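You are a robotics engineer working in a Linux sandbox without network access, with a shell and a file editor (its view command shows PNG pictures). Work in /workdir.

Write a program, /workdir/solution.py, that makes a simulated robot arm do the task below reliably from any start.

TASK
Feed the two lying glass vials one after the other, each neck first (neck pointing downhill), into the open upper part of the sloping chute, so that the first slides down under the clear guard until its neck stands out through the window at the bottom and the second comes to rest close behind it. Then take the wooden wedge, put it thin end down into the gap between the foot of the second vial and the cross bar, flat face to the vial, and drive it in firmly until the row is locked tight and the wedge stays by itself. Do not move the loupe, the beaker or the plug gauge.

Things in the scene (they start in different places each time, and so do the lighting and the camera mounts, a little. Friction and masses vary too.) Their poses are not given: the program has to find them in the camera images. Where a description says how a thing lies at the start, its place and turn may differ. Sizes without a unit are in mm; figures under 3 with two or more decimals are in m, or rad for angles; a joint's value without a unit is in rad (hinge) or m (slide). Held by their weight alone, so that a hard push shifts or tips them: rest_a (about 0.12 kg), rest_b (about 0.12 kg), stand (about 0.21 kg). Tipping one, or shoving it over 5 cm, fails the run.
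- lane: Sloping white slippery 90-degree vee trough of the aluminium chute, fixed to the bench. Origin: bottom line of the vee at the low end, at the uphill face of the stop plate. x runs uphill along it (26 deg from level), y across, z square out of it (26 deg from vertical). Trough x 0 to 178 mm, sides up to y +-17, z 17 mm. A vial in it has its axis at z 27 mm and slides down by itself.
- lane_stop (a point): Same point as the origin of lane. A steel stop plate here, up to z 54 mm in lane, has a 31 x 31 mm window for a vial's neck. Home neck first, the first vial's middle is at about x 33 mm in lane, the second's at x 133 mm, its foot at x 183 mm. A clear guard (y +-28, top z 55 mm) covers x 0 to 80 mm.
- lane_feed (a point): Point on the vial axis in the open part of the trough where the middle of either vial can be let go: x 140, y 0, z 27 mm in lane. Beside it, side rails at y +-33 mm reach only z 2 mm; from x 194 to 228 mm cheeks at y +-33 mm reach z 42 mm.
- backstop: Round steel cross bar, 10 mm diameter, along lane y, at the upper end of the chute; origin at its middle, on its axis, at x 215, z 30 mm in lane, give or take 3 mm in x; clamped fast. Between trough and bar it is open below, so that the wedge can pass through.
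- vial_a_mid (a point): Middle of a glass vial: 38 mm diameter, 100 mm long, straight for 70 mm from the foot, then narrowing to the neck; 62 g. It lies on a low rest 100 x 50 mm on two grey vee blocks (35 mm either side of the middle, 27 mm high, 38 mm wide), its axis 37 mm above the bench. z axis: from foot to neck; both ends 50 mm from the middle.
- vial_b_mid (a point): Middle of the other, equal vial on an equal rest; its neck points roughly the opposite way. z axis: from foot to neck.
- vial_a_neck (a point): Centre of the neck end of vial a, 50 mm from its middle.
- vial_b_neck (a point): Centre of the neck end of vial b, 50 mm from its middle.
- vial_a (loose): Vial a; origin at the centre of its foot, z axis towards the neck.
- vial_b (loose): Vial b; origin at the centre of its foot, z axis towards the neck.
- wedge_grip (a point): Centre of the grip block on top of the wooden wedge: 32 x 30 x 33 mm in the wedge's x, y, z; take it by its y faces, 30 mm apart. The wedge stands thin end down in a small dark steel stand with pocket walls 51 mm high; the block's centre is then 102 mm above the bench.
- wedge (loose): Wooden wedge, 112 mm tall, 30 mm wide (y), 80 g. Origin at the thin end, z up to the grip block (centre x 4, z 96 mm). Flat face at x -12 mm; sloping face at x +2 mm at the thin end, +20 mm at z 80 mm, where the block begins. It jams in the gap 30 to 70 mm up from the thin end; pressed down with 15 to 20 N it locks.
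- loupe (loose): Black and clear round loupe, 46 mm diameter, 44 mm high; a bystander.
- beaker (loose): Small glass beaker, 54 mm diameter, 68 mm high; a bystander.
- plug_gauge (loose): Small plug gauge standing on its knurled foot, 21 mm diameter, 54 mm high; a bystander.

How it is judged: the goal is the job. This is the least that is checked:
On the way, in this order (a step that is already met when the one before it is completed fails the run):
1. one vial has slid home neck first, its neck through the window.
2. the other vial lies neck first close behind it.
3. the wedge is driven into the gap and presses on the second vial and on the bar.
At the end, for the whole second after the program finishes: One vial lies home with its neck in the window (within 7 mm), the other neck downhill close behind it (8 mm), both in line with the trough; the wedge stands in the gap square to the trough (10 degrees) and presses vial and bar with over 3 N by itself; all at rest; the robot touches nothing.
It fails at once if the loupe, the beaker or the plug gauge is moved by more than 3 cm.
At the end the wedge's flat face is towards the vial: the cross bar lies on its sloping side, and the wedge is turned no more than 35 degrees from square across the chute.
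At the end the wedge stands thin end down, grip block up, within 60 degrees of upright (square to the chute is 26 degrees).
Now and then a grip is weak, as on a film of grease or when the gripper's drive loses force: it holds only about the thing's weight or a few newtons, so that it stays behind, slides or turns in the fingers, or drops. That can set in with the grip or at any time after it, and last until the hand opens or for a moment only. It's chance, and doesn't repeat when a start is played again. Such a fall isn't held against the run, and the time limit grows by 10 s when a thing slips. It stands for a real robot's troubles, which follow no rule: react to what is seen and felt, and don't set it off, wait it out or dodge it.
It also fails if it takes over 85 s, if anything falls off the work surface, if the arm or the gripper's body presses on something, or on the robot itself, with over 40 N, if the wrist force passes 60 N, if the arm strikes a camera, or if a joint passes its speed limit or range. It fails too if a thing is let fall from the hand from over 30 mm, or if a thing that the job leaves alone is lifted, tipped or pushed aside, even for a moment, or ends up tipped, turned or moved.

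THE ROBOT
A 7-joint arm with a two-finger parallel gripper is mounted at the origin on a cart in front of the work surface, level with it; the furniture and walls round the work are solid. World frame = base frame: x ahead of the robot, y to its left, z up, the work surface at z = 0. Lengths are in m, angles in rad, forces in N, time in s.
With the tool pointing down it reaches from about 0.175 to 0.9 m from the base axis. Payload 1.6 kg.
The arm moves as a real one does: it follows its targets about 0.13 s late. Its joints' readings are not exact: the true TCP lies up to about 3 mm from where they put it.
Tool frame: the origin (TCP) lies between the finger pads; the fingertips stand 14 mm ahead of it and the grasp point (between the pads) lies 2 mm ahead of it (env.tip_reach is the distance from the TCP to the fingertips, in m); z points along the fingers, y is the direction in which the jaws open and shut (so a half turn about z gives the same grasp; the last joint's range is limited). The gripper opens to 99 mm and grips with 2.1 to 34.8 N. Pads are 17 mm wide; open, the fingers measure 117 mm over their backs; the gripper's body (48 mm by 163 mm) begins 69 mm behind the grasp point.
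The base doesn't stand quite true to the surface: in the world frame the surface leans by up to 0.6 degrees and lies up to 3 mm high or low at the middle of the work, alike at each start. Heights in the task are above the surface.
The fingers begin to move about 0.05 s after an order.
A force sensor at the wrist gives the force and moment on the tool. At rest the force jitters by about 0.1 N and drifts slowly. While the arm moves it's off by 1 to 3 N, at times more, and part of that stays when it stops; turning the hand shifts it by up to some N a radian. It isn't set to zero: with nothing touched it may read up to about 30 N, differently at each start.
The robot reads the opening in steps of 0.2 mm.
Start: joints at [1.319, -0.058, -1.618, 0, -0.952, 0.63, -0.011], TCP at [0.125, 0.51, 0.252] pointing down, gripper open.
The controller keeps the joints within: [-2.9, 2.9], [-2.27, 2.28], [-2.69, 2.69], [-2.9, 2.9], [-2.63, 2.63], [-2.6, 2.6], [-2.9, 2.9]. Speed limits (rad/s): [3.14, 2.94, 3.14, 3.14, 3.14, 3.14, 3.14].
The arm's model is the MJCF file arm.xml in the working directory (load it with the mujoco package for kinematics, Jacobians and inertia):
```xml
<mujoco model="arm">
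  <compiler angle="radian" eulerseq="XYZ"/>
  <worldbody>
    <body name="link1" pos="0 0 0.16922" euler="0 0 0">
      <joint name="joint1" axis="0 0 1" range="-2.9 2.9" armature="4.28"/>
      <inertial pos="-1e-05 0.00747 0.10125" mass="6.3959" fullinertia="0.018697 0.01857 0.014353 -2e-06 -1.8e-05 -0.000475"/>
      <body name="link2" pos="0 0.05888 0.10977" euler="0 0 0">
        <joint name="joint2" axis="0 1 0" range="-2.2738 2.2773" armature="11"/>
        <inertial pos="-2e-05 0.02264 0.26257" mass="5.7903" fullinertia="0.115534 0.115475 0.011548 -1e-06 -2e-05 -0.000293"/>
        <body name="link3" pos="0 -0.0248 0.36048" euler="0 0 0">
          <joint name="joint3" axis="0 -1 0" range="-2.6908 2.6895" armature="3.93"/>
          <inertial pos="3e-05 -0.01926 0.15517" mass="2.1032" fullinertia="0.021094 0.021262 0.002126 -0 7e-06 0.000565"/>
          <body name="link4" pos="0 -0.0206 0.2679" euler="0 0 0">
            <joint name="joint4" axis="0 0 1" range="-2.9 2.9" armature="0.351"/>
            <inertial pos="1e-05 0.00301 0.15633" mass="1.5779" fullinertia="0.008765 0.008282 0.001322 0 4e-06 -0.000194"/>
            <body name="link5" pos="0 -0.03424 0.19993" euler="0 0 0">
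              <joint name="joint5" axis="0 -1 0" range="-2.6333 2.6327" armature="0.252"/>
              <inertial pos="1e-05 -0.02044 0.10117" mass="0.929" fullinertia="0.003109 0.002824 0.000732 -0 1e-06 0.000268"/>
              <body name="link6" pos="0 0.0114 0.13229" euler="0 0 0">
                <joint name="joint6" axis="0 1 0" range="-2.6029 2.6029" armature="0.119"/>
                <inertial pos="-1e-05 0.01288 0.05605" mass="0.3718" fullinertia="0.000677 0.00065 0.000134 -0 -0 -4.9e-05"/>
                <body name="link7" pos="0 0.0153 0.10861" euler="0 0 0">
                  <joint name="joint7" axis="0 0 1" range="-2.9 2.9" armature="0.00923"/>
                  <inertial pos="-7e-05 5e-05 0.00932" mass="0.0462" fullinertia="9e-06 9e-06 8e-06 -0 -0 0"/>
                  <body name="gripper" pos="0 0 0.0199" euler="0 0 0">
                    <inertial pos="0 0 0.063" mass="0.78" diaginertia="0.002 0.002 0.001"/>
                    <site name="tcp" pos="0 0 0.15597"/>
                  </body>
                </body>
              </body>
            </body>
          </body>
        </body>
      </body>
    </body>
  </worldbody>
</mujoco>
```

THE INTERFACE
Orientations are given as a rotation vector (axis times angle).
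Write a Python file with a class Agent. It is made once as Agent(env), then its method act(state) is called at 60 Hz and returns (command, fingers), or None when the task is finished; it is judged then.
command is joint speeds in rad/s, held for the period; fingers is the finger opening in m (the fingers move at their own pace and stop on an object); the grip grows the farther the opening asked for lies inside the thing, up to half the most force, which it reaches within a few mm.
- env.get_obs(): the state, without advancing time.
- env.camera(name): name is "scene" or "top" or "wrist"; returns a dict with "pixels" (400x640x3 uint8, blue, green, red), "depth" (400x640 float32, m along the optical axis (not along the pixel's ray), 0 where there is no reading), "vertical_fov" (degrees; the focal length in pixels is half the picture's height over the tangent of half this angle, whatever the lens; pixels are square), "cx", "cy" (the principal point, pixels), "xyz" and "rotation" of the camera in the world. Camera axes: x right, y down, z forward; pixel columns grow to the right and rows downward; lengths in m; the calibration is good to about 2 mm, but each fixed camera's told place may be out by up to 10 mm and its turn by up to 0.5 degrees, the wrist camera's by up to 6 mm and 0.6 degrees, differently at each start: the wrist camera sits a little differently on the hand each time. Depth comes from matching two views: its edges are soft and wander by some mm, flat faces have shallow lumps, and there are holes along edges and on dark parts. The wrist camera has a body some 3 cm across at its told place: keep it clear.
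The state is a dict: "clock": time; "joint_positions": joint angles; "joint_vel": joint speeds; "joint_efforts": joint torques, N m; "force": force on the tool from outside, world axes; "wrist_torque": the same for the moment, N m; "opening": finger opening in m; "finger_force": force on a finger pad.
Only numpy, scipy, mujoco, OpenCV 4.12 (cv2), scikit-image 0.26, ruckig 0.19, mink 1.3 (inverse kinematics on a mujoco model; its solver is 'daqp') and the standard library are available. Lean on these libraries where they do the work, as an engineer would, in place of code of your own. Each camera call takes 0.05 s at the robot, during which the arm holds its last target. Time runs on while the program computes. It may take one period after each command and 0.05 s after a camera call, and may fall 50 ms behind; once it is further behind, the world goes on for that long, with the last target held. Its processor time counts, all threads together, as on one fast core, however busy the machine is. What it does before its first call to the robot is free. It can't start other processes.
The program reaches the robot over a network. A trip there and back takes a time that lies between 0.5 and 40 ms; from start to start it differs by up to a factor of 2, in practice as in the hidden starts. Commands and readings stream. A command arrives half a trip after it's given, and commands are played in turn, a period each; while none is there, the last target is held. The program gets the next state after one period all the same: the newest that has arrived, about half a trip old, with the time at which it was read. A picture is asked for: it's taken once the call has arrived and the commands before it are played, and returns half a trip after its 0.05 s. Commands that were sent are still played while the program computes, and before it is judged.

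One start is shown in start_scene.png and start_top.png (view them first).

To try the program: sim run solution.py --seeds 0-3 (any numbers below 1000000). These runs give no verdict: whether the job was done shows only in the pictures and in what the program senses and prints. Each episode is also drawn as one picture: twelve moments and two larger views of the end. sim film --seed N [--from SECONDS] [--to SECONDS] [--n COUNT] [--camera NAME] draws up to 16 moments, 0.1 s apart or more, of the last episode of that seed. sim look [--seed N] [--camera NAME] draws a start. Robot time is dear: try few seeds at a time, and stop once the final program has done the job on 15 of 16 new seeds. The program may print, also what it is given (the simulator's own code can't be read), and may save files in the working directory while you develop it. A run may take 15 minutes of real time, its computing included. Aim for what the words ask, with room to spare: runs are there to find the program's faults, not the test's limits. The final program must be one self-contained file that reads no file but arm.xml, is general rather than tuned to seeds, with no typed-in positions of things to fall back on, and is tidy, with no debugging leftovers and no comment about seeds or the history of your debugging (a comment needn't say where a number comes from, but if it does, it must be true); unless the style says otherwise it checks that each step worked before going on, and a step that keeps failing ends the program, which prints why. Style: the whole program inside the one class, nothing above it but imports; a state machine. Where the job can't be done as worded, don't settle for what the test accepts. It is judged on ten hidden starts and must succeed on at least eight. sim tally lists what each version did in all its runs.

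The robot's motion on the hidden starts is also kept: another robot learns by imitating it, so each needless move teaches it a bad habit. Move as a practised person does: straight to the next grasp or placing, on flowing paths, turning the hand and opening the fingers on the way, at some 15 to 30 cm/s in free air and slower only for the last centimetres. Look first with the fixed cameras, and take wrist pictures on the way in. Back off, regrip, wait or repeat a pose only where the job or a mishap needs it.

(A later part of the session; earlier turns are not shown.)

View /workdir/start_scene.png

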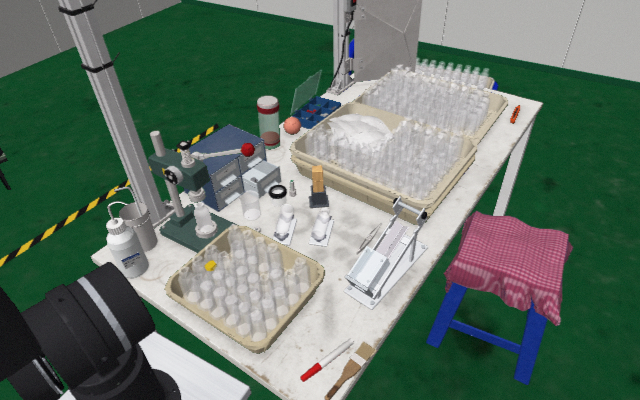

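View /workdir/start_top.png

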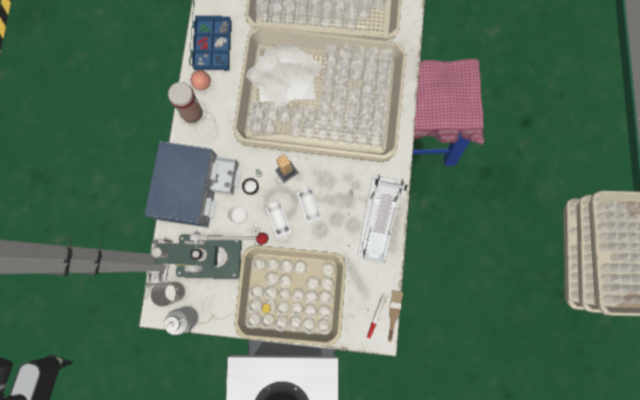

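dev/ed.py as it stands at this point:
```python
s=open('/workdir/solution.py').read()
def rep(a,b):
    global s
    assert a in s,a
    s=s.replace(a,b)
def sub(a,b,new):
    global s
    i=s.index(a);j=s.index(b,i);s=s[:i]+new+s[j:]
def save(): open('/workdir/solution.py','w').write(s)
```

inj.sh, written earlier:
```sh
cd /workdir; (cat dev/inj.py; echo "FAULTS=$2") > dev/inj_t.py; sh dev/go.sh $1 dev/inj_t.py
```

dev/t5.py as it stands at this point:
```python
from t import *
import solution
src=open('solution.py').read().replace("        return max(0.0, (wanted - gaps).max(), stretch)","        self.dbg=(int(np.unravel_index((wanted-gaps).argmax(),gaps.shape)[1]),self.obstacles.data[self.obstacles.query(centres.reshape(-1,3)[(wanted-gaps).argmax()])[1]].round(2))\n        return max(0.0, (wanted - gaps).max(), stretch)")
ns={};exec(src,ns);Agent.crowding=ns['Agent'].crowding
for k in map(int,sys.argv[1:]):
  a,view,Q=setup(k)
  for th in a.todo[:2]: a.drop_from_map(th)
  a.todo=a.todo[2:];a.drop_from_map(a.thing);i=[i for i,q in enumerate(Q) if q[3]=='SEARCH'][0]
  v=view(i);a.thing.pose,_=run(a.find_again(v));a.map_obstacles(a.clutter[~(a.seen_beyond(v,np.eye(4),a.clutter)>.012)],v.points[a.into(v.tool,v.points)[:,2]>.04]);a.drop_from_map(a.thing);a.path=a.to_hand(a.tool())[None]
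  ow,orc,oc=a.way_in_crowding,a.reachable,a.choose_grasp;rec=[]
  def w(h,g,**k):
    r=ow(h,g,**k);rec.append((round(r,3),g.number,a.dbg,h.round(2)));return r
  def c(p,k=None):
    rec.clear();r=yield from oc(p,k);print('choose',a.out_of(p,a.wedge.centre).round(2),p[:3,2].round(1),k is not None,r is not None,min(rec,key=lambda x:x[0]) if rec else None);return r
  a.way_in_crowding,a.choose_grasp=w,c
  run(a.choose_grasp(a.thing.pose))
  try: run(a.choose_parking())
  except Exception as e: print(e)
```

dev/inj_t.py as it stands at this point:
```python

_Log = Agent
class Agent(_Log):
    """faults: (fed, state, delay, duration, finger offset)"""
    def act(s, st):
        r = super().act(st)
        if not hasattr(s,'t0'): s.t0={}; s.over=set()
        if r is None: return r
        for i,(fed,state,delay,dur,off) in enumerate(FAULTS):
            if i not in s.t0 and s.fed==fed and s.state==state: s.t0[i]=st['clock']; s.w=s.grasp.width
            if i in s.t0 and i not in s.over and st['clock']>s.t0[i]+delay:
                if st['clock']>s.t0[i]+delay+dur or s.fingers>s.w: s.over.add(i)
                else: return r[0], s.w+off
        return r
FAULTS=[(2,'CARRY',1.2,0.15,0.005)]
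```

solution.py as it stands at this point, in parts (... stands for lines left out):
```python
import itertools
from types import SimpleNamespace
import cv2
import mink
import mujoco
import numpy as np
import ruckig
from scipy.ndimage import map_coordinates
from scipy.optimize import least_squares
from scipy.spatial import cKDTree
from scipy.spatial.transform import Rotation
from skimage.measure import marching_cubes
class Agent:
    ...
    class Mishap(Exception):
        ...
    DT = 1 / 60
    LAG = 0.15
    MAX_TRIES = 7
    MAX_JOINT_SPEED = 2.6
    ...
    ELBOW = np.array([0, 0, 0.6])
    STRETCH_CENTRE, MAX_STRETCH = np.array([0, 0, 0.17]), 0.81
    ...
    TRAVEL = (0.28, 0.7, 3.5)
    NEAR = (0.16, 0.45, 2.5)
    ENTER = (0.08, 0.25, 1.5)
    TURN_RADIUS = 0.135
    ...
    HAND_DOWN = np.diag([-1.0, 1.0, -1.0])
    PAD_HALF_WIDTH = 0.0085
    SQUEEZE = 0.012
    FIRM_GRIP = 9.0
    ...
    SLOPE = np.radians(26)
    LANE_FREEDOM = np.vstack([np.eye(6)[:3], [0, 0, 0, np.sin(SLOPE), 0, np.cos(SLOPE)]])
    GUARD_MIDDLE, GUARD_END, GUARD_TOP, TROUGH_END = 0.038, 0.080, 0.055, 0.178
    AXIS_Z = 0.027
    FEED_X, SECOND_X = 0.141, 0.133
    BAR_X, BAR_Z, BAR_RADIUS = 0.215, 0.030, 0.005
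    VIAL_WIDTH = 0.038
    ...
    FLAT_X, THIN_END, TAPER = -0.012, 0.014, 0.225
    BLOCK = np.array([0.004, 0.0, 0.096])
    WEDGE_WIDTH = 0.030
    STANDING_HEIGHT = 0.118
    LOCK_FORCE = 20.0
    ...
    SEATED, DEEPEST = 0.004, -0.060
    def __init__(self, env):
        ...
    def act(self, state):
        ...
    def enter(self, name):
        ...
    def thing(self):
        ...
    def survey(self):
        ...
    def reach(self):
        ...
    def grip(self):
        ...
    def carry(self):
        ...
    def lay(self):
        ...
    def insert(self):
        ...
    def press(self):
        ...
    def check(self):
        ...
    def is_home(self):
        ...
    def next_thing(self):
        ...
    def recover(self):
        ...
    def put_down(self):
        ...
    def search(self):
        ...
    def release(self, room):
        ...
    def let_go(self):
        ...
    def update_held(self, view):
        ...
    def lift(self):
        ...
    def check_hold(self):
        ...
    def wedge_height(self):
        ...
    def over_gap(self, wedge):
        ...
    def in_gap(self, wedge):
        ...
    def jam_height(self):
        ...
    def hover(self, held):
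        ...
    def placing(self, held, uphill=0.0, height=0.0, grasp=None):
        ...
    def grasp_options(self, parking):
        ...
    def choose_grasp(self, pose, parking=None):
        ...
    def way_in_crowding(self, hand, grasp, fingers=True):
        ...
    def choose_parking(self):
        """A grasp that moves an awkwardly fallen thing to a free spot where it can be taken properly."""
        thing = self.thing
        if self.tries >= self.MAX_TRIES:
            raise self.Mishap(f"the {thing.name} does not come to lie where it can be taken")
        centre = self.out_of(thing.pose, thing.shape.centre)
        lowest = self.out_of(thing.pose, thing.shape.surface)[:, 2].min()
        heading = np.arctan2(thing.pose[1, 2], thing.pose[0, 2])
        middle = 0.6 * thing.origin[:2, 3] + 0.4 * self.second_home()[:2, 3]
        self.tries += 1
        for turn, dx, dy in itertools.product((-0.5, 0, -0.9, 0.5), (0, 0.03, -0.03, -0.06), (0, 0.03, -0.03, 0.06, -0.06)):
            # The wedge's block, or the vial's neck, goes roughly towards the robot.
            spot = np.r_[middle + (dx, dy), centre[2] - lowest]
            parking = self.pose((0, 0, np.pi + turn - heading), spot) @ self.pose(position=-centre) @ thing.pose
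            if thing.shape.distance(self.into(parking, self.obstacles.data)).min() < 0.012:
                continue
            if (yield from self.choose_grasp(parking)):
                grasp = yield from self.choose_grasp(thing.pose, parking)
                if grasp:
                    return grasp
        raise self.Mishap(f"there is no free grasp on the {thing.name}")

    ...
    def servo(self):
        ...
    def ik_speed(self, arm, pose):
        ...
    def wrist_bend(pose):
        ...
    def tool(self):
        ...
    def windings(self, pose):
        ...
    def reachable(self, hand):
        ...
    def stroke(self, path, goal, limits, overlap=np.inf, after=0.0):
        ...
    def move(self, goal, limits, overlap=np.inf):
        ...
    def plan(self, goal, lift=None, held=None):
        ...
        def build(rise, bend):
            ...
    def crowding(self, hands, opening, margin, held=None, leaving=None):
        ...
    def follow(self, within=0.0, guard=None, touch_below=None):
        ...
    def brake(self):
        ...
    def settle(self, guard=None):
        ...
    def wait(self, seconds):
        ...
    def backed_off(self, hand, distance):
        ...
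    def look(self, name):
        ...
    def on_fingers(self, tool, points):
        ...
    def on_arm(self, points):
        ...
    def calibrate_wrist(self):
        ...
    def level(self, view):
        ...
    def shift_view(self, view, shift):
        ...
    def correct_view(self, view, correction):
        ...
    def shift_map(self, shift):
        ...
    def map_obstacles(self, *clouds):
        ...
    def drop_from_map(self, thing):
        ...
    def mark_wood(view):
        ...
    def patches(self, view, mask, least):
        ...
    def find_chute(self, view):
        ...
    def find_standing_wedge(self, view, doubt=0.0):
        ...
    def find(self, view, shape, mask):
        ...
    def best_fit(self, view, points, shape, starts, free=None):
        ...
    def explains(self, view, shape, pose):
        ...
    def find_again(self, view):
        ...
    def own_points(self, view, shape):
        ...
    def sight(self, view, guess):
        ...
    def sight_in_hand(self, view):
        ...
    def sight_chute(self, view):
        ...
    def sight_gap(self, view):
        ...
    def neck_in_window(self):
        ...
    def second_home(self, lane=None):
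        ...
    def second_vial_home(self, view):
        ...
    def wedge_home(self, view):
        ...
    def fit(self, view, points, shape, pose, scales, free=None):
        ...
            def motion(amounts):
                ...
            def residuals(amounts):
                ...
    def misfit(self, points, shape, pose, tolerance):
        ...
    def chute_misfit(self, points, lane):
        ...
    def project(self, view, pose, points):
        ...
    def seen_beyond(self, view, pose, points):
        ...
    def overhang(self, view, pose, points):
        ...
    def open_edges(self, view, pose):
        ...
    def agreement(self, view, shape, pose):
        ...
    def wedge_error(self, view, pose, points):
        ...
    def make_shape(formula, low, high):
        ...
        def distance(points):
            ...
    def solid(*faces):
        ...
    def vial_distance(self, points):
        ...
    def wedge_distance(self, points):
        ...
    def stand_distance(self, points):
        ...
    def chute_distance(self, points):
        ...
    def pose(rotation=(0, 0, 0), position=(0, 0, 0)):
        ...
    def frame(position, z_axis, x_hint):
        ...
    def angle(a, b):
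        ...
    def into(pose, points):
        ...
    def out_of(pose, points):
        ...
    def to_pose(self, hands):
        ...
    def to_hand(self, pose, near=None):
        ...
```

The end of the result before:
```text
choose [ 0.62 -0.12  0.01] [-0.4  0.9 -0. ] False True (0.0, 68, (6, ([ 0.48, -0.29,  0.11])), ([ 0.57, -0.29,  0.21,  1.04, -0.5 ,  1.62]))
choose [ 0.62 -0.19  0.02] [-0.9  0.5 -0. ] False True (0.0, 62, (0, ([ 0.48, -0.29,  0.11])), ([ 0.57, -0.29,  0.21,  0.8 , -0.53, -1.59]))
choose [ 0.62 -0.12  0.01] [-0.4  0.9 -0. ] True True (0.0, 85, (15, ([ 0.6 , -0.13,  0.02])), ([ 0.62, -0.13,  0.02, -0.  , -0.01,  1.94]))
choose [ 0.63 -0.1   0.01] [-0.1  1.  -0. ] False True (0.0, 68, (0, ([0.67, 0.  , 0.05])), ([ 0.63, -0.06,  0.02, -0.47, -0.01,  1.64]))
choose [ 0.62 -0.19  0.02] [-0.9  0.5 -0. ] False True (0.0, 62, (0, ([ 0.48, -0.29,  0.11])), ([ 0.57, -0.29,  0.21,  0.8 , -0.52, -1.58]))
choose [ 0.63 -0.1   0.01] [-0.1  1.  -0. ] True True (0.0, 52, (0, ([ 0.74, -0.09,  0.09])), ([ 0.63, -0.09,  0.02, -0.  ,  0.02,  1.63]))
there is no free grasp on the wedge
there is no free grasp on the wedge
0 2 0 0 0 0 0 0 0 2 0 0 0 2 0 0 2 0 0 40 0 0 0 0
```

```bash
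cd /workdir; sed -i 's/min(rec,key=lambda x:x\[0\]) if rec else None/[x[:3] for x in sorted(rec,key=lambda x:x[0])[:3]]/' dev/t5.py; python dev/t5.py 26 10| sed 's/np.float64//g;s/array//g' | awk '/no free/{n=0;print;next} n++<5' | cut -c1-230; cd dev; sh inj.sh 7 "[(2,'CARRY',1.0,0.15,0.005)]"
```

```text
choose [ 0.55 -0.1   0.02] [-0.5  0.9 -0.1] False False [((0.045), 68, (20, ([0.47, 0.08, 0.28]))), ((0.045), 70, (20, ([0.47, 0.08, 0.28]))), ((0.045), 69, (20, ([0.47, 0.08, 0.28])))]
choose [ 0.62 -0.21  0.02] [-0.9  0.5 -0.1] False False [((0.013), 62, (0, ([ 0.49, -0.24,  0.09]))), ((0.013), 63, (0, ([ 0.49, -0.24,  0.09]))), ((0.016), 68, (6, ([ 0.49, -0.24,  0.1 ])))]
choose [ 0.65 -0.21  0.02] [-0.9  0.5 -0.1] False False [((0.012), 62, (0, ([ 0.53, -0.24,  0.08]))), ((0.012), 63, (0, ([ 0.53, -0.24,  0.08]))), ((0.014), 54, (1, ([ 0.41, -0.14,  0.1 ])))]
choose [ 0.62 -0.21  0.02] [-1.   0.  -0.1] False False [((0.046), 52, (7, ([ 0.44, -0.26,  0.09]))), ((0.046), 52, (7, ([ 0.44, -0.26,  0.09]))), ((0.046), 54, (1, ([ 0.44, -0.26,  0.09])))]
choose [ 0.65 -0.18  0.02] [-1.   0.  -0.1] False False [((0.031), 68, (6, ([ 0.56, -0.24,  0.09]))), ((0.031), 68, (6, ([ 0.56, -0.24,  0.09]))), ((0.031), 70, (0, ([ 0.56, -0.24,  0.09])))]
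there is no free grasp on the wedge
choose [ 0.68 -0.13  0.01] [ 1.  -0.1  0.2] False False [((0.035), 34, (4, ([ 0.74, -0.16,  0.1 ]))), ((0.035), 34, (4, ([ 0.74, -0.16,  0.1 ]))), ((0.035), 35, (4, ([ 0.74, -0.16,  0.1 ])))]
choose [ 0.62 -0.21  0.01] [-0.9  0.5  0.2] False False [((0.013), 18, (0, ([ 0.47, -0.23,  0.11]))), ((0.013), 19, (0, ([ 0.47, -0.23,  0.11]))), ((0.014), 24, (6, ([ 0.49, -0.24,  0.11])))]
choose [ 0.65 -0.21  0.01] [-0.9  0.5  0.2] False False [((0.012), 10, (0, ([ 0.5 , -0.23,  0.06]))), ((0.012), 11, (0, ([ 0.5 , -0.23,  0.06]))), ((0.013), 18, (0, ([ 0.53, -0.24,  0.08])))]
choose [ 0.62 -0.18  0.01] [-1.   0.   0.2] False False [((0.025), 32, (6, ([ 0.55, -0.26,  0.11]))), ((0.025), 32, (6, ([ 0.55, -0.26,  0.11]))), ((0.025), 34, (0, ([ 0.55, -0.26,  0.11])))]
choose [ 0.62 -0.21  0.01] [-1.   0.   0.2] False False [((0.043), 24, (6, ([ 0.52, -0.27,  0.13]))), ((0.043), 24, (6, ([ 0.52, -0.27,  0.13]))), ((0.043), 26, (0, ([ 0.52, -0.27,  0.13])))]
there is no free grasp on the wedge
seed 7: ran (38.93 s, 0.19 s of it while the program computed)
  peaks (forces smoothed over 0.04 s; joint_speed as a share of its limit): {'wrist_N': 19.48, 'joint_speed': 0.74}
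  printed:
    logs/027
    4.00 sight d [-1.5 -0.2  0.7] ag 0.90 turn -2.78 -0.21 0
    7.15 inhand [-2.  -0.   0.8] [0.  0.1 0. ] ag 0.90 ff 17.4
    7.22 chute d [ 4.  -1.2 -1.2] [-0.4  0.  -0.9]
    10.22 sight d [2.5 0.2 0.7] ag 0.91 turn 0.29 -0.23 0
    13.06 inhand [-0.3 -0.   0.8] [ 0. -0.  0.] ag 0.88 ff 17.4
    13.13 chute d [-0.7 -0.  -0.1] [0.1 0.  0.1]
    16.15 sight d [-4.1 -0.7  0.1] ag 0.76 turn -0.08 -0.23 0
    18.6 s, CARRY: the wedge slipped out of the fingers
    19.18 SEARCH
    20.07 sight none
    20.07 sight none
    20.07 sight none
    20.27 find wrist (array([ 0.6381, -0.1565,  0.0134]), array([-0.4624,  0.8867,  0.0036]), array([ 0.8866,  0.4624, -0.0131]))
    22.07 sight d [6.8 1.6 3.3] ag 0.30 turn -1.09 -1.52 70
    22.1 s, REACH: the wedge lies the other way round
    22.67 SEARCH
    23.75 sight none
    23.75 sight none
    23.98 sight none
    24.16 find wrist (array([ 0.6403, -0.1554,  0.0129]), array([-0.459 ,  0.8884,  0.0109]), array([ 0.8884,  0.4591, -0.0047]))
    24.97 sight d [ 0.6 -0.4  0.1] ag 0.63 turn -1.09 -1.52 70
    27.77 inhand [0.4 0.  0.2] [-0. -0. -0.] ag 0.75 ff 17.4
    27.79 chute d [-0.  -0.6 -1.4] [0.2 0.  0.5]
    27.81 gap 182.7->182.7 214.3 jam -25.6
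    29.52 SEARCH
    30.52 sight d [ 4.8  4.7 -4.1] ag 0.51 turn -1.09 -1.52 70
    30.52 find wrist (array([ 0.6248, -0.2911,  0.0962]), array([-0.489 , -0.011 ,  0.8722]), array([ 0.8495, -0.2328,  0.4734]))
    31.63 sight d [-1.8 -0.5 -0. ] ag 0.84 turn -0.23 -0.22 0
    33.30 inhand [ 0.3 -0.   0.3] [-0.   0.1  0. ] ag 0.91 ff 17.3
    33.38 chute d [ 0.  -0.4  0.8] [-0.2  0.  -0.5]
    33.40 gap 182.7->182.7 213.8 jam -23.4
    36.55 pressed h -28.9 [-3.3  0.  20.3]
    37.57 wedge True [191.8  -1.1 -29.1] [ 0.6  0.5 -1. ] ag 0.72
    37.57 DONE
seed 7 drawn, picture: /workdir/pics/film_37_7.png
1 run
```

```bash
cd /workdir/dev; cat > e17.py <<'E'
from ed import *
rep("itertools.product((-0.5, 0, -0.9, 0.5), (0, 0.03, -0.03, -0.06), (0, 0.03, -0.03, 0.06, -0.06))","itertools.product((-0.6, -0.4, 0, 0.5), (0, 0.025, -0.025, 0.05), np.arange(0.06, -0.061, -0.015))")
rep("self.obstacles.data)).min() < 0.012","self.obstacles.data)).min() < 0.008")
save()
E
python e17.py; cd ..;python dev/t5.py 26 10| sed 's/np.float64//g;s/array//g' | grep -v "False False" | cut -c1-200; cd dev;  sh inj.sh 6 "[(2,'CARRY',1.2,0.15,0.005)]"
```

```text
choose [ 0.62 -0.21  0.02] [-0.8  0.6 -0.1] False True [(0.0, 62, (0, ([ 0.47, -0.29,  0.11]))), (0.0, 68, (6, ([ 0.47, -0.29,  0.11]))), (0.0, 70, (11, ([ 0.6 , -0.33,  0.15])))]
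choose [ 0.55 -0.1   0.02] [-0.5  0.9 -0.1] True False [(0.0, 52, (12, ([ 0.56, -0.05,  0.02]))), (0.0, 54, (15, ([ 0.56, -0.05,  0.02]))), (0.0, 84, (15, ([ 0.52, -0.13,  0.03])))]
choose [ 0.64 -0.21  0.02] [-0.8  0.6 -0.1] False True [(0.0, 62, (0, ([ 0.53, -0.24,  0.08]))), (0.0, 62, (0, ([ 0.47, -0.29,  0.11]))), (0.0, 68, (6, ([ 0.47, -0.29,  0.11])))]
choose [ 0.55 -0.1   0.02] [-0.5  0.9 -0.1] True False [(0.0, 52, (12, ([ 0.56, -0.05,  0.02]))), (0.0, 54, (15, ([ 0.56, -0.05,  0.02]))), (0.0, 84, (15, ([ 0.52, -0.13,  0.03])))]
choose [ 0.67 -0.19  0.02] [-0.8  0.6 -0.1] False True [(0.0, 60, (6, ([ 0.47, -0.29,  0.11]))), (0.0, 60, (6, ([ 0.47, -0.29,  0.11]))), (0.0, 62, (0, ([ 0.47, -0.29,  0.11])))]
choose [ 0.55 -0.1   0.02] [-0.5  0.9 -0.1] True True [(0.0, 52, (12, ([ 0.56, -0.05,  0.02]))), (0.0, 54, (15, ([ 0.56, -0.05,  0.02]))), (0.0, 84, (15, ([ 0.52, -0.13,  0.03])))]
choose [ 0.62 -0.19  0.01] [-0.8  0.6  0.2] False True [(0.0, 18, (11, ([ 0.45, -0.27,  0.1 ]))), (0.0, 18, (11, ([ 0.45, -0.27,  0.1 ]))), (0.0, 24, (18, ([ 0.29, -0.13,  0.11])))]
choose [ 0.68 -0.13  0.01] [ 1.  -0.1  0.2] True False [(0.0, 36, (11, ([ 0.78, -0.15,  0.14]))), (0.0, 38, (15, ([ 0.73, -0.14,  0.06]))), (0.0, 38, (15, ([ 0.73, -0.14,  0.06])))]
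choose [ 0.62 -0.21  0.01] [-0.8  0.6  0.2] False True [(0.0, 18, (11, ([ 0.45, -0.27,  0.1 ]))), (0.0, 18, (11, ([ 0.45, -0.27,  0.1 ]))), (0.0, 24, (18, ([ 0.29, -0.13,  0.11])))]
choose [ 0.68 -0.13  0.01] [ 1.  -0.1  0.2] True False [(0.0, 36, (11, ([ 0.78, -0.15,  0.14]))), (0.0, 38, (15, ([ 0.73, -0.14,  0.06]))), (0.0, 38, (15, ([ 0.73, -0.14,  0.06])))]
choose [ 0.64 -0.19  0.01] [-0.8  0.6  0.2] False True [(0.0, 18, (16, ([ 0.6 , -0.14,  0.02]))), (0.0, 18, (11, ([ 0.45, -0.27,  0.1 ]))), (0.0, 18, (11, ([ 0.45, -0.27,  0.1 ])))]
choose [ 0.68 -0.13  0.01] [ 1.  -0.1  0.2] True False [(0.0, 36, (11, ([ 0.78, -0.15,  0.14]))), (0.0, 38, (15, ([ 0.73, -0.14,  0.06]))), (0.0, 38, (15, ([ 0.73, -0.14,  0.06])))]
choose [ 0.64 -0.21  0.01] [-0.8  0.6  0.2] False True [(0.0, 18, (11, ([ 0.45, -0.27,  0.1 ]))), (0.0, 18, (11, ([ 0.45, -0.27,  0.1 ]))), (0.0, 24, (18, ([ 0.29, -0.13,  0.11])))]
choose [ 0.68 -0.13  0.01] [ 1.  -0.1  0.2] True False [(0.0, 36, (11, ([ 0.78, -0.15,  0.14]))), (0.0, 38, (15, ([ 0.73, -0.14,  0.06]))), (0.0, 38, (15, ([ 0.73, -0.14,  0.06])))]
choose [ 0.59 -0.19  0.01] [-0.8  0.6  0.2] False True [(0.0, 18, (11, ([ 0.45, -0.27,  0.1 ]))), (0.0, 18, (11, ([ 0.45, -0.27,  0.1 ]))), (0.0, 24, (18, ([ 0.29, -0.13,  0.11])))]
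choose [ 0.68 -0.13  0.01] [ 1.  -0.1  0.2] True False [(0.0, 36, (11, ([ 0.78, -0.15,  0.14]))), (0.0, 38, (15, ([ 0.73, -0.14,  0.06]))), (0.0, 38, (15, ([ 0.73, -0.14,  0.06])))]
choose [ 0.67 -0.18  0.01] [-0.8  0.6  0.2] False True [(0.0, 16, (4, ([ 0.54, -0.27,  0.13]))), (0.0, 16, (4, ([ 0.54, -0.27,  0.13]))), (0.0, 18, (11, ([ 0.45, -0.27,  0.1 ])))]
choose [ 0.68 -0.13  0.01] [ 1.  -0.1  0.2] True False [(0.0, 36, (11, ([ 0.78, -0.15,  0.14]))), (0.0, 38, (15, ([ 0.73, -0.14,  0.06]))), (0.0, 38, (15, ([ 0.73, -0.14,  0.06])))]
choose [ 0.67 -0.19  0.01] [-0.8  0.6  0.2] False True [(0.0, 16, (24, ([0.46, 0.02, 0.32]))), (0.0, 16, (4, ([ 0.54, -0.27,  0.13]))), (0.0, 16, (24, ([0.46, 0.02, 0.32])))]
choose [ 0.68 -0.13  0.01] [ 1.  -0.1  0.2] True False [(0.0, 36, (11, ([ 0.78, -0.15,  0.14]))), (0.0, 38, (15, ([ 0.73, -0.14,  0.06]))), (0.0, 38, (15, ([ 0.73, -0.14,  0.06])))]
choose [ 0.67 -0.21  0.01] [-0.8  0.6  0.2] False True [(0.0, 16, (4, ([ 0.54, -0.27,  0.13]))), (0.0, 16, (4, ([ 0.54, -0.27,  0.13]))), (0.0, 18, (11, ([ 0.45, -0.27,  0.1 ])))]
choose [ 0.68 -0.13  0.01] [ 1.  -0.1  0.2] True False [(0.0, 36, (11, ([ 0.78, -0.15,  0.14]))), (0.0, 38, (15, ([ 0.73, -0.14,  0.06]))), (0.0, 38, (15, ([ 0.73, -0.14,  0.06])))]
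choose [ 0.62 -0.09  0.01] [-0.9  0.4  0.2] False True [(0.0, 18, (11, ([ 0.45, -0.27,  0.1 ]))), (0.0, 18, (11, ([ 0.45, -0.27,  0.1 ]))), (0.0, 32, (15, ([ 0.58, -0.11,  0.01])))]
choose [ 0.68 -0.13  0.01] [ 1.  -0.1  0.2] True False [(0.0, 36, (11, ([ 0.78, -0.15,  0.14]))), (0.0, 38, (15, ([ 0.73, -0.14,  0.06]))), (0.0, 38, (15, ([ 0.73, -0.14,  0.06])))]
choose [ 0.64 -0.1   0.01] [-0.9  0.4  0.2] False True [(0.0, 18, (11, ([ 0.45, -0.27,  0.1 ]))), (0.0, 18, (11, ([ 0.45, -0.27,  0.1 ]))), (0.0, 32, (26, ([ 0.06, -0.09,  0.3 ])))]
choose [ 0.68 -0.13  0.01] [ 1.  -0.1  0.2] True False [(0.0, 36, (11, ([ 0.78, -0.15,  0.14]))), (0.0, 38, (15, ([ 0.73, -0.14,  0.06]))), (0.0, 38, (15, ([ 0.73, -0.14,  0.06])))]
choose [ 0.67 -0.12  0.01] [-0.9  0.4  0.2] False True [(0.0, 18, (11, ([ 0.45, -0.27,  0.1 ]))), (0.0, 18, (11, ([ 0.45, -0.27,  0.1 ]))), (0.0, 24, (18, ([ 0.29, -0.13,  0.11])))]
choose [ 0.68 -0.13  0.01] [ 1.  -0.1  0.2] True False [(0.0, 36, (11, ([ 0.78, -0.15,  0.14]))), (0.0, 38, (15, ([ 0.73, -0.14,  0.06]))), (0.0, 38, (15, ([ 0.73, -0.14,  0.06])))]
choose [ 0.67 -0.13  0.01] [-0.9  0.4  0.2] False True [(0.0, 10, (11, ([ 0.48, -0.27,  0.11]))), (0.0, 10, (11, ([ 0.48, -0.27,  0.11]))), (0.0, 18, (13, ([ 0.6 , -0.14,  0.02])))]
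choose [ 0.68 -0.13  0.01] [ 1.  -0.1  0.2] True False [(0.0, 36, (11, ([ 0.78, -0.15,  0.14]))), (0.0, 36, (0, ([ 0.74, -0.09,  0.09]))), (0.0, 36, (0, ([ 0.74, -0.09,  0.09])))]
choose [ 0.67 -0.15  0.01] [-0.9  0.4  0.2] False True [(0.0, 18, (13, ([ 0.6 , -0.14,  0.03]))), (0.0, 18, (11, ([ 0.45, -0.27,  0.1 ]))), (0.0, 18, (11, ([ 0.45, -0.27,  0.1 ])))]
choose [ 0.68 -0.13  0.01] [ 1.  -0.1  0.2] True False [(0.0, 36, (11, ([ 0.78, -0.15,  0.14]))), (0.0, 36, (0, ([ 0.74, -0.11,  0.09]))), (0.0, 36, (0, ([ 0.74, -0.11,  0.09])))]
choose [ 0.67 -0.16  0.01] [-0.9  0.4  0.2] False True [(0.0, 18, (15, ([ 0.6 , -0.13,  0.02]))), (0.0, 18, (11, ([ 0.45, -0.27,  0.1 ]))), (0.0, 18, (11, ([ 0.45, -0.27,  0.1 ])))]
choose [ 0.68 -0.13  0.01] [ 1.  -0.1  0.2] True False [(0.0, 36, (11, ([ 0.78, -0.15,  0.14]))), (0.0, 38, (15, ([ 0.73, -0.14,  0.06]))), (0.0, 38, (15, ([ 0.73, -0.14,  0.06])))]
choose [ 0.67 -0.18  0.01] [-0.9  0.4  0.2] False True [(0.0, 10, (11, ([ 0.48, -0.27,  0.11]))), (0.0, 10, (11, ([ 0.48, -0.27,  0.11]))), (0.0, 18, (0, ([ 0.54, -0.24,  0.08])))]
choose [ 0.68 -0.13  0.01] [ 1.  -0.1  0.2] True False [(0.0, 36, (11, ([ 0.78, -0.15,  0.14]))), (0.0, 38, (15, ([ 0.73, -0.14,  0.06]))), (0.0, 38, (15, ([ 0.73, -0.14,  0.06])))]
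choose [ 0.67 -0.12  0.01] [-1.   0.   0.2] False True [(0.0, 18, (13, ([ 0.6 , -0.14,  0.03]))), (0.0, 18, (11, ([ 0.45, -0.27,  0.1 ]))), (0.0, 18, (11, ([ 0.45, -0.27,  0.1 ])))]
choose [ 0.68 -0.13  0.01] [ 1.  -0.1  0.2] True False [(0.0, 36, (11, ([ 0.78, -0.15,  0.14]))), (0.0, 36, (13, ([ 0.65, -0.08,  0.04]))), (0.0, 36, (13, ([ 0.65, -0.08,  0.04])))]
choose [ 0.67 -0.13  0.01] [-1.   0.   0.2] False True [(0.0, 18, (0, ([ 0.55, -0.24,  0.09]))), (0.0, 18, (11, ([ 0.45, -0.27,  0.1 ]))), (0.0, 18, (11, ([ 0.45, -0.27,  0.1 ])))]
choose [ 0.68 -0.13  0.01] [ 1.  -0.1  0.2] True False [(0.0, 36, (11, ([ 0.78, -0.15,  0.14]))), (0.0, 36, (6, ([ 0.73, -0.19,  0.1 ]))), (0.0, 36, (6, ([ 0.73, -0.19,  0.1 ])))]
there is no free grasp on the wedge
seed 6: ran (53.87 s, 0.31 s of it while the program computed)
  peaks (forces smoothed over 0.04 s; joint_speed as a share of its limit): {'wrist_N': 21.19, 'joint_speed': 0.74}
  printed:
    logs/028
    4.08 sight d [3.7 3.1 1.8] ag 0.84 turn -2.87 -0.19 0
    7.31 inhand [-2.  0.  3.] [-0. -0.  0.] ag 0.94 ff 17.4
    7.39 chute d [-1.8 -0.8 -1.6] [-0.1 -0.  -0.2]
    10.38 sight d [ 0.6 -3.2  1.4] ag 0.86 turn -0.57 -0.19 40
    13.13 inhand [0.6 0.  1.2] [ 0.   0.2 -0. ] ag 0.92 ff 17.4
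    13.21 chute d [0.5 0.  0.1] [ 0.1 -0.   0.3]
    16.30 sight d [-5.5 -0.3 -4.9] ag 0.73 turn -0.16 -0.19 0
    18.9 s, CARRY: the wedge slipped out of the fingers
    19.55 SEARCH
    20.43 sight none
    20.43 sight none
    20.43 sight none
    20.63 find wrist (array([ 0.5649, -0.1568,  0.0266]), array([-0.6124,  0.7854, -0.0902]), array([ 0.7902,  0.6113, -0.0434]))
    22.91 sight d [-0.4  1.9 -1.1] ag 0.55 turn -0.91 -0.60 22
    24.02 PUT_DOWN
    26.08 inhand [0.5 0.  1. ] [-0.   0.4  0. ] ag 0.73 ff 17.3
    27.85 SEARCH
    28.93 sight none
    28.93 sight none
    29.16 sight d [3.7 4.9 2.8] ag 0.62 turn -0.91 -0.60 22
    29.16 find wrist (array([ 0.7126, -0.2209,  0.0286]), array([-0.8394,  0.5341, -0.1005]), array([ 0.5433,  0.8205, -0.1777]))
    29.55 sight d [-0.1 -0.4 -0. ] ag 0.72 turn -0.58 -0.61 22
    30.67 PUT_DOWN
    33.63 inhand [1.1 0.  0.9] [-0.   0.3 -0. ] ag 0.71 ff 17.4
    35.0 s, PUT_DOWN: the hand met something on its way
    35.57 SEARCH
    36.65 sight none
    36.65 sight none
    36.88 sight d [-54.2 -22.1 -13.3] ag 0.82 turn -0.58 -0.61 22
    37.07 find wrist (array([ 0.6583, -0.2432,  0.0155]), array([-0.7931,  0.5987,  0.1122]), array([0.609 , 0.7759, 0.1643]))
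    37.92 sight d [ 0.3 -0.1  0.3] ag 0.77 turn -0.74 -1.61 54
    41.77 inhand [2.7 0.  1.9] [-0.   3.6 -0. ] ag 0.74 ff 17.4
    41.78 chute d [-0.  -1.1 -0.9] [-0.2 -0.  -0.3]
    41.80 gap 181.1->182.4 217.5 jam -41.1
    43.88 SEARCH
    44.88 sight d [ 6.1  7.6 -6. ] ag 0.48 turn -0.74 -1.61 54
    44.88 find wrist (array([ 0.6247, -0.2851,  0.0816]), array([-0.4683, -0.0439,  0.8825]), array([ 0.8712, -0.1895,  0.4529]))
    45.95 sight d [-1.9  0.3 -0.6] ag 0.86 turn -0.18 -0.20 0
    47.70 inhand [0.6 0.  0.8] [-0.  -0.1 -0. ] ag 0.89 ff 17.4
    47.78 chute d [ 0.  -0.1  0.5] [ 0.3 -0.   0.5]
    47.80 gap 182.4->182.4 216.5 jam -36.7
    51.48 pressed h -47.2 [-4.3  0.5 20.3]
    52.50 wedge True [190.9   0.5 -46.5] [ 0.8  0.3 -1.4] ag 0.75
    52.50 DONE
seed 6 drawn, picture: /workdir/pics/film_38_6.png
1 run
```

```bash
cd /workdir && wc solution.py && sed -n 1,420p solution.py
```

```bash
cd /workdir && sed -n 420,800p solution.py
```

```bash
cd /workdir && sed -n 800,1250p solution.py
```

```text
 1248  7647 67666 solution.py
import itertools
from types import SimpleNamespace

import cv2
import mink
import mujoco
import numpy as np
import ruckig
from scipy.ndimage import map_coordinates
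from scipy.optimize import least_squares
from scipy.spatial import cKDTree
from scipy.spatial.transform import Rotation
from skimage.measure import marching_cubes


class Agent:
    """Feeds two vials into the chute and locks the row with the wedge.

    A state machine. Each state is a generator that yields once per control period and returns
    the name of the next state; a Mishap raised in any of them leads to RECOVER.

        SURVEY -> REACH -> GRIP -> CARRY -> LAY -> CHECK             (each vial)
                  REACH -> GRIP -> CARRY -> INSERT -> PRESS -> CHECK (the wedge) -> DONE
        RECOVER -> PUT_DOWN (thing still in the hand) -> SEARCH -> REACH

    Poses are 4x4 matrices. The hand's path is in "hand coordinates": position, lean about world
    x and y, and an unwrapped turn about its own axis.
    """

    class Mishap(Exception):
        """A step did not work."""

    DT = 1 / 60
    LAG = 0.15
    MAX_TRIES = 7
    MAX_JOINT_SPEED = 2.6
    # The elbow's usual place, and the ball within which joint 6 leaves it some bend.
    ELBOW = np.array([0, 0, 0.6])
    STRETCH_CENTRE, MAX_STRETCH = np.array([0, 0, 0.17]), 0.81

    # Stroke limits: speed, acceleration, jerk. A turn of 1 rad counts as TURN_RADIUS of travel.
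    TRAVEL = (0.28, 0.7, 3.5)
    NEAR = (0.16, 0.45, 2.5)
    ENTER = (0.08, 0.25, 1.5)
    TURN_RADIUS = 0.135

    # Hand.
    HAND_DOWN = np.diag([-1.0, 1.0, -1.0])
    PAD_HALF_WIDTH = 0.0085
    SQUEEZE = 0.012
    FIRM_GRIP = 9.0

    # Chute, in the lane frame.
    SLOPE = np.radians(26)
    LANE_FREEDOM = np.vstack([np.eye(6)[:3], [0, 0, 0, np.sin(SLOPE), 0, np.cos(SLOPE)]])
    GUARD_MIDDLE, GUARD_END, GUARD_TOP, TROUGH_END = 0.038, 0.080, 0.055, 0.178
    AXIS_Z = 0.027
    FEED_X, SECOND_X = 0.141, 0.133
    BAR_X, BAR_Z, BAR_RADIUS = 0.215, 0.030, 0.005

    VIAL_WIDTH = 0.038

    # Wedge, in its own frame, and the force that locks it.
    FLAT_X, THIN_END, TAPER = -0.012, 0.014, 0.225
    BLOCK = np.array([0.004, 0.0, 0.096])
    WEDGE_WIDTH = 0.030
    STANDING_HEIGHT = 0.118
    LOCK_FORCE = 20.0
    # Lane heights of the thin end: well inside the gap, and so deep that the fingertips near the bar.
    SEATED, DEEPEST = 0.004, -0.060

    def __init__(self, env):
        self.env = env
        model = mujoco.MjModel.from_xml_path("arm.xml")
        self.arm = mink.Configuration(model)
        self.probe = mink.Configuration(model)
        self.tool_task = mink.FrameTask("tcp", "site", position_cost=1.0, orientation_cost=0.3)
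        # While travelling, the spare joint freedom straightens the wrist, which holds the forearm high.
        self.wrist_task = mink.PostureTask(model, np.array([1e-4] * 5 + [3e-3, 1e-4]))
        self.joint_limits = [mink.ConfigurationLimit(model, min_distance_from_limits=0.02)]
        self.profiler = ruckig.Ruckig(1)

        self.vial = self.make_shape(self.vial_distance, (-0.02, -0.02, -0.05), (0.02, 0.02, 0.05))
        self.wedge = self.make_shape(self.wedge_distance, (-0.012, -0.015, 0), (0.02, 0.015, 0.112))
        self.wedge_in_stand = self.pose((0, np.radians(3), 0), (-0.001, 0, 0.006))
        self.stand = self.make_shape(self.stand_distance, (-0.025, -0.019, 0), (0.025, 0.019, 0.119))
        self.chute = self.make_shape(self.chute_distance, (-0.004, -0.045, -0.015), (0.23, 0.045, 0.056))

        self.mounts = {name: np.eye(4) for name in ("top", "scene", "wrist")}
        self.first_views = {}
        self.clutter = self.obstacles = None
        self.lane = None
        self.bar_x = self.BAR_X
        self.foot_x = self.SECOND_X + 0.05
        self.todo = []
        self.fed = 0
        self.grasp = self.held = None
        self.tries = 0
        self.putting_down = False
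        self.speed_held = 0

        self.obs = self.path = self.fingers = self.free_force = self.camera_on_tool = None
        self.states = {
            "SURVEY": self.survey, "REACH": self.reach, "GRIP": self.grip, "CARRY": self.carry,
            "LAY": self.lay, "INSERT": self.insert, "PRESS": self.press, "CHECK": self.check,
            "RECOVER": self.recover, "PUT_DOWN": self.put_down, "SEARCH": self.search,
        }
        self.enter("SURVEY")

    # ------------------------------------------------------------------ state machine

    def act(self, state):
        self.obs = state
        if self.path is None:
            self.arm.update(state["joint_positions"])
            self.path = self.to_hand(self.tool())[None]
            self.fingers = state["opening"]
        while self.routine is not None:
            try:
                next(self.routine)
                return self.servo(), self.fingers
            except StopIteration as finished:
                self.enter(finished.value)
            except self.Mishap as mishap:
                self.tries += 1
                print(f"{state['clock']:.1f} s, {self.state}: {mishap}")
                if self.tries < self.MAX_TRIES:
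                    self.enter("SURVEY" if self.state == "SURVEY" else "RECOVER")
                else:
                    print(f"Giving up: {self.tries} tries at this step failed, the last because {mishap}.")
                    self.enter("FAILED")
        return None

    def enter(self, name):
        self.state = name
        self.routine = self.states[name]() if name in self.states else None

    @property
    def thing(self):
        return self.todo[0]

    def survey(self):
        """Find everything with the fixed cameras and calibrate the wrist camera on the fingers."""
        self.calibrate_wrist()
        top, scene = (self.level(self.look(name)) for name in ("top", "scene"))
        self.lane = self.find_chute(top)
        self.shift_view(scene, self.second_home()[:3, 3] - self.second_home(self.find_chute(scene))[:3, 3])
        self.first_views = {"top": top, "scene": scene}

        height = top.grid[..., 2]
        vials = yield from self.find(top, self.vial, top.valid & (height > 0.036) & (height < 0.066))
        if len(vials) < 2:
            raise self.Mishap("the two vials were not found")
        vials = sorted(vials[:2], key=lambda pose: np.linalg.norm(pose[:3, 3] - self.lane[:3, 3]))
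        self.todo = [SimpleNamespace(shape=self.vial, pose=pose, origin=pose, name="vial", bad_grasps=[]) for pose in vials]
        wedge = yield from self.find_standing_wedge(scene, doubt=0.07)
        if wedge is None:
            raise self.Mishap("the wedge was not found")
        self.todo.append(SimpleNamespace(shape=self.wedge, pose=wedge, origin=wedge, name="wedge", bad_grasps=[]))
        self.map_obstacles(top.points, scene.points[scene.points[:, 2] > 0.14])
        self.tries = 0
        return "REACH"

    def reach(self):
        """Travel to the thing, correct the aim with a wrist picture and come down round it."""
        thing = self.thing
        self.drop_from_map(thing)
        self.grasp = (yield from self.choose_grasp(thing.pose)) or (yield from self.choose_parking())
        target = self.to_hand(thing.pose @ self.grasp.tool, self.grasp.turn)
        self.path = yield from self.plan(self.backed_off(target, self.grasp.standoff))
        self.fingers = self.grasp.width + self.grasp.room
        yield from self.follow(within=0.018, guard=20)

        view = self.look("wrist")
        seen = yield from self.sight(view, thing.pose)
        if seen is None:
            raise self.Mishap(f"the {thing.name} is not where it was seen")
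        if not self.fed and not self.tries:
            self.shift_map(seen[:3, 3] - thing.pose[:3, 3])
        turned = self.angle(seen, thing.pose) > 0.5
        thing.pose = seen
        if np.linalg.norm(seen[:3, 3] - thing.origin[:3, 3]) < 0.025 and self.angle(seen, thing.origin) < 0.3:
            thing.origin = seen
        if turned:
            raise self.Mishap(f"the {thing.name} lies the other way round")
        self.drop_from_map(thing)
        target = self.to_hand(thing.pose @ self.grasp.tool, self.grasp.turn)
        self.move(self.backed_off(target, self.grasp.standoff), self.TRAVEL)
        self.move(target, self.NEAR, overlap=0.4)
        thing.bad_grasps.append(self.grasp.number)
        yield from self.follow(guard=12)
        thing.bad_grasps.pop()
        return "GRIP"

    def grip(self):
        """Close the fingers, check width and force, and lift off towards the chute."""
        width = self.grasp.width
        self.fingers = width - self.SQUEEZE
        deadline = self.obs["clock"] + 0.8
        held = np.linalg.inv(self.grasp.tool)
        in_gap = self.thing.shape is self.wedge and self.in_gap(self.thing.pose) and not self.grasp.across
        if in_gap:
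            path, then = self.path[-1:], "PRESS"
        elif self.grasp.parking is not None:
            path, then = self.stroke(self.path, self.path[-1] + np.r_[self.lift() + [0, 0, 0.05], 0, 0, 0], self.NEAR), "PUT_DOWN"
        else:
            path, then = (yield from self.plan(self.hover(held), self.lift(), held)), "CARRY"
        while self.obs["finger_force"] < self.FIRM_GRIP or abs(self.obs["opening"] - width) > 0.004:
            if self.obs["clock"] > deadline:
                raise self.Mishap(f"no firm grip on the {self.thing.name}")
            yield
        self.held, self.path = held, path
        self.free_force = self.obs["force"].copy()
        return then

    def carry(self):
        """On the way in, measure the chute and how the thing sits in the fingers."""
        is_vial = self.thing.shape is self.vial
        yield from self.follow(within=0.045 if is_vial else 0.03, guard=25)
        view = self.look("wrist")
        swing = yield from self.update_held(view)
        if swing > np.radians(45 if is_vial else 12):
            raise self.Mishap(f"the {self.thing.name} no longer sits right in the fingers")
        yield
        self.sight_chute(view)
        if not is_vial:
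            yield
            self.sight_gap(view)
        self.move(self.hover(self.held), self.TRAVEL)
        if swing > np.radians(4) and not is_vial:
            # It may still be turning: look again from the corrected pose.
            yield from self.settle()
            if (yield from self.update_held(self.look("wrist"))) > np.radians(4):
                raise self.Mishap("the wedge swings loose in the fingers")
            self.move(self.hover(self.held), self.TRAVEL)
        return "LAY" if is_vial else "INSERT"

    def lay(self):
        """Lower the vial to just above the trough and let it go."""
        self.move(self.placing(self.held), self.NEAR, overlap=0.3)
        yield from self.follow(guard=10)
        yield from self.wait(self.LAG / 2)
        yield from self.release(0.016)
        return "CHECK"

    def insert(self):
        """Put the thin end into the gap and slide it down the vial's foot."""
        jam = self.jam_height()
        self.move(self.placing(self.held, 0.004, 0.025), self.NEAR, overlap=0.25)
        self.move(self.placing(self.held, -0.0005, jam + (0.016 if self.grasp.across else 0.006)), self.ENTER, overlap=0.45)
        yield from self.follow(guard=9, touch_below=self.SEATED)
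        if self.grasp.across:
            # Held by the other two faces, a finger would land on the vial: take it afresh.
            yield from self.settle()
            yield from self.let_go()
            return "SEARCH"
        return "PRESS"

    def press(self):
        """Press along the lane's normal up to the locking force, giving way sideways."""
        axes = self.lane[:3, :3]
        firm = 0
        deadline = self.obs["clock"] + 5
        while firm < 12:
            self.check_hold()
            force = (self.obs["force"] - self.free_force) @ axes
            floor = self.jam_height() - (0.013 if force[2] < self.LOCK_FORCE / 2 else 0.022)
            if self.wedge_height() < max(floor, self.DEEPEST) or self.obs["clock"] > deadline:
                raise self.Mishap("the hand went down but the wedge did not take the force")
            firm = firm + 1 if force[2] > self.LOCK_FORCE - 1.5 else 0
            speed = np.array([0.001, 0.0006, 0.0014]) * (force - [0, 0, self.LOCK_FORCE + 1])
            self.path[:, :3] += axes @ np.clip(speed, -0.014, 0.014) * self.DT
            yield
        self.thing.pose = self.tool() @ self.held
        yield from self.release(0.008)
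        return "CHECK"

    def check(self):
        """Draw back, and on the way see that the thing is where it belongs."""
        self.move(self.backed_off(self.path[-1], 0.055), self.NEAR)
        yield from self.follow(within=0.0 if self.fed == 2 else 0.03)
        if not self.is_home():
            yield from self.settle()
            if not self.is_home():
                raise self.Mishap(f"the {self.thing.name} has not come to its place in the chute")
        return self.next_thing()

    def is_home(self):
        if self.fed == 0:
            return self.neck_in_window()
        view = self.look("wrist")
        return self.second_vial_home(view) if self.fed == 1 else self.wedge_home(view)

    def next_thing(self):
        self.todo.pop(0)
        self.fed += 1
        self.tries = 0
        return "REACH" if self.todo else "DONE"

    def recover(self):
        """Stop and draw back. A thing still carried goes back to where it came from."""
        self.brake()
        yield from self.wait(0.35)
        if self.held is not None and self.obs["opening"] > self.grasp.width - 0.004:
            seated = self.thing.shape is self.wedge and self.wedge_height() < self.SEATED and self.over_gap(self.tool() @ self.held)
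            if not seated and not self.putting_down:
                return "PUT_DOWN"
        yield from self.let_go()
        return "SEARCH"

    def put_down(self):
        """Set the thing down on its rest or stand, or on a parking spot, to grasp it anew."""
        self.putting_down = True
        origin = self.thing.origin if self.grasp.parking is None else self.grasp.parking
        above = np.array([0, 0, 0.05 if self.thing.shape is self.vial else 0.07, 0, 0, 0])
        x, y, z = self.into(self.lane, (self.tool() @ self.held)[:3, 3])
        if abs(y) < 0.06 and 0 < z < 0.06:
            self.move(self.backed_off(self.path[-1], 0.04), self.NEAR)
        self.path = yield from self.plan(self.to_hand(origin @ self.grasp.tool) + above, held=self.held)
        for _ in range(2):
            yield from self.settle(guard=20)
            swing = yield from self.update_held(self.look("wrist"))
            target = self.to_hand(origin @ np.linalg.inv(self.held))
            if not self.reachable(target):
                target = self.to_hand(origin @ self.pose((0, 0, np.pi)) @ np.linalg.inv(self.held))
            if not self.reachable(target):
                target = np.r_[target[:3], self.path[-1, 3:]]
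            self.path = yield from self.plan(target + above, held=self.held)
            if swing < np.radians(3):
                break
        self.move(target + [0, 0, 0.002, 0, 0, 0], self.ENTER, overlap=0.2)
        yield from self.settle(guard=7)
        self.thing.pose = origin
        yield from self.let_go()
        return "SEARCH"

    def search(self):
        """Find the thing again, wherever it has come to lie."""
        thing = self.thing
        for attempt in range(3):
            yield from self.settle(guard=20)
            if self.fed < 2 and self.is_home():
                return self.next_thing()
            wrist = self.look("wrist")
            for name in ("wrist", "top", "scene"):
                pose = yield from self.find_again(wrist if name == "wrist" else self.look(name))
                if pose is not None:
                    thing.pose = pose
                    gone = self.seen_beyond(wrist, np.eye(4), self.clutter) > 0.012
                    ahead = self.into(wrist.tool, wrist.points)[:, 2] > 0.04
                    self.map_obstacles(self.clutter[~gone], wrist.points[ahead])
                    return "REACH"
            # The arm may be hiding it: look down on the way it was carried, from further up.
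            lookout = thing.origin[:3, 3] + (0.25 + 0.6 * attempt) / 1.5 * (self.second_home()[:3, 3] - thing.origin[:3, 3])
            self.path = yield from self.plan(np.r_[lookout[:2] - [0, 0.05], 0.2, 0, 0, 0])
        raise self.Mishap(f"the {thing.name} cannot be found")

    # ------------------------------------------------------------------ handling

    def release(self, room):
        self.held = None
        self.fingers = self.grasp.width + room
        for _ in range(40):
            if self.obs["opening"] > self.grasp.width + room / 3:
                return
            yield
        raise self.Mishap("the fingers did not open")

    def let_go(self):
        """Open the fingers and draw the hand clear."""
        self.held, self.putting_down = None, False
        if self.grasp is not None:
            self.fingers = max(self.fingers, self.grasp.width + 0.009)
        yield from self.wait(0.25)
        self.move(self.backed_off(self.path[-1], np.clip(0.2 - self.path[-1, 2], 0.03, 0.06)), self.NEAR)

    def update_held(self, view):
        """Measure the thing in the hand; returns the angle it has turned by, infinite if it is not seen."""
        held = yield from self.sight_in_hand(view)
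        if held is None:
            return np.inf
        swing, self.held = self.angle(self.held, held), held
        return swing

    def lift(self):
        """The straight move that frees the thing from where it lies."""
        pose = self.thing.pose
        x, y, z = self.into(self.lane, pose[:3, 3])
        if self.thing.shape is self.wedge and pose[2, 2] > 0.7:
            return pose[:3, 2] * (0.05 - z if self.over_gap(pose) else 0.05)
        in_chute = 0 < x < 0.23 and abs(y) < 0.03 and z > 0
        return 0.03 * self.lane[:3, 2] if in_chute else np.array([0, 0, 0.02])

    def check_hold(self):
        if self.held is not None and self.obs["opening"] < self.grasp.width - 0.007:
            self.held = None
            raise self.Mishap(f"the {self.thing.name} slipped out of the fingers")

    def wedge_height(self):
        return self.into(self.lane, (self.tool() @ self.held)[:3, 3])[2]

    def over_gap(self, wedge):
        x, y, _ = self.into(self.lane, wedge[:3, 3])
        return abs(x - self.foot_x + self.FLAT_X) < 0.02 and abs(y) < 0.02

    def in_gap(self, wedge):
        """Whether the wedge stands square in the gap, so that it only needs pressing."""
        low = self.into(self.lane, wedge[:3, 3])[2] < self.SEATED
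        return low and self.over_gap(wedge) and self.angle(wedge, self.lane) < np.radians(6)

    def jam_height(self):
        """Lane height of the wedge's thin end when it touches both the vial and the bar."""
        gap = self.bar_x - self.BAR_RADIUS * np.hypot(1, self.TAPER) - self.foot_x
        return self.BAR_Z - (gap - self.THIN_END) / self.TAPER

    def hover(self, held):
        if self.thing.shape is self.vial:
            return self.placing(held, 0.002, 0.048)
        return self.placing(held, 0.005, 0.066)
```

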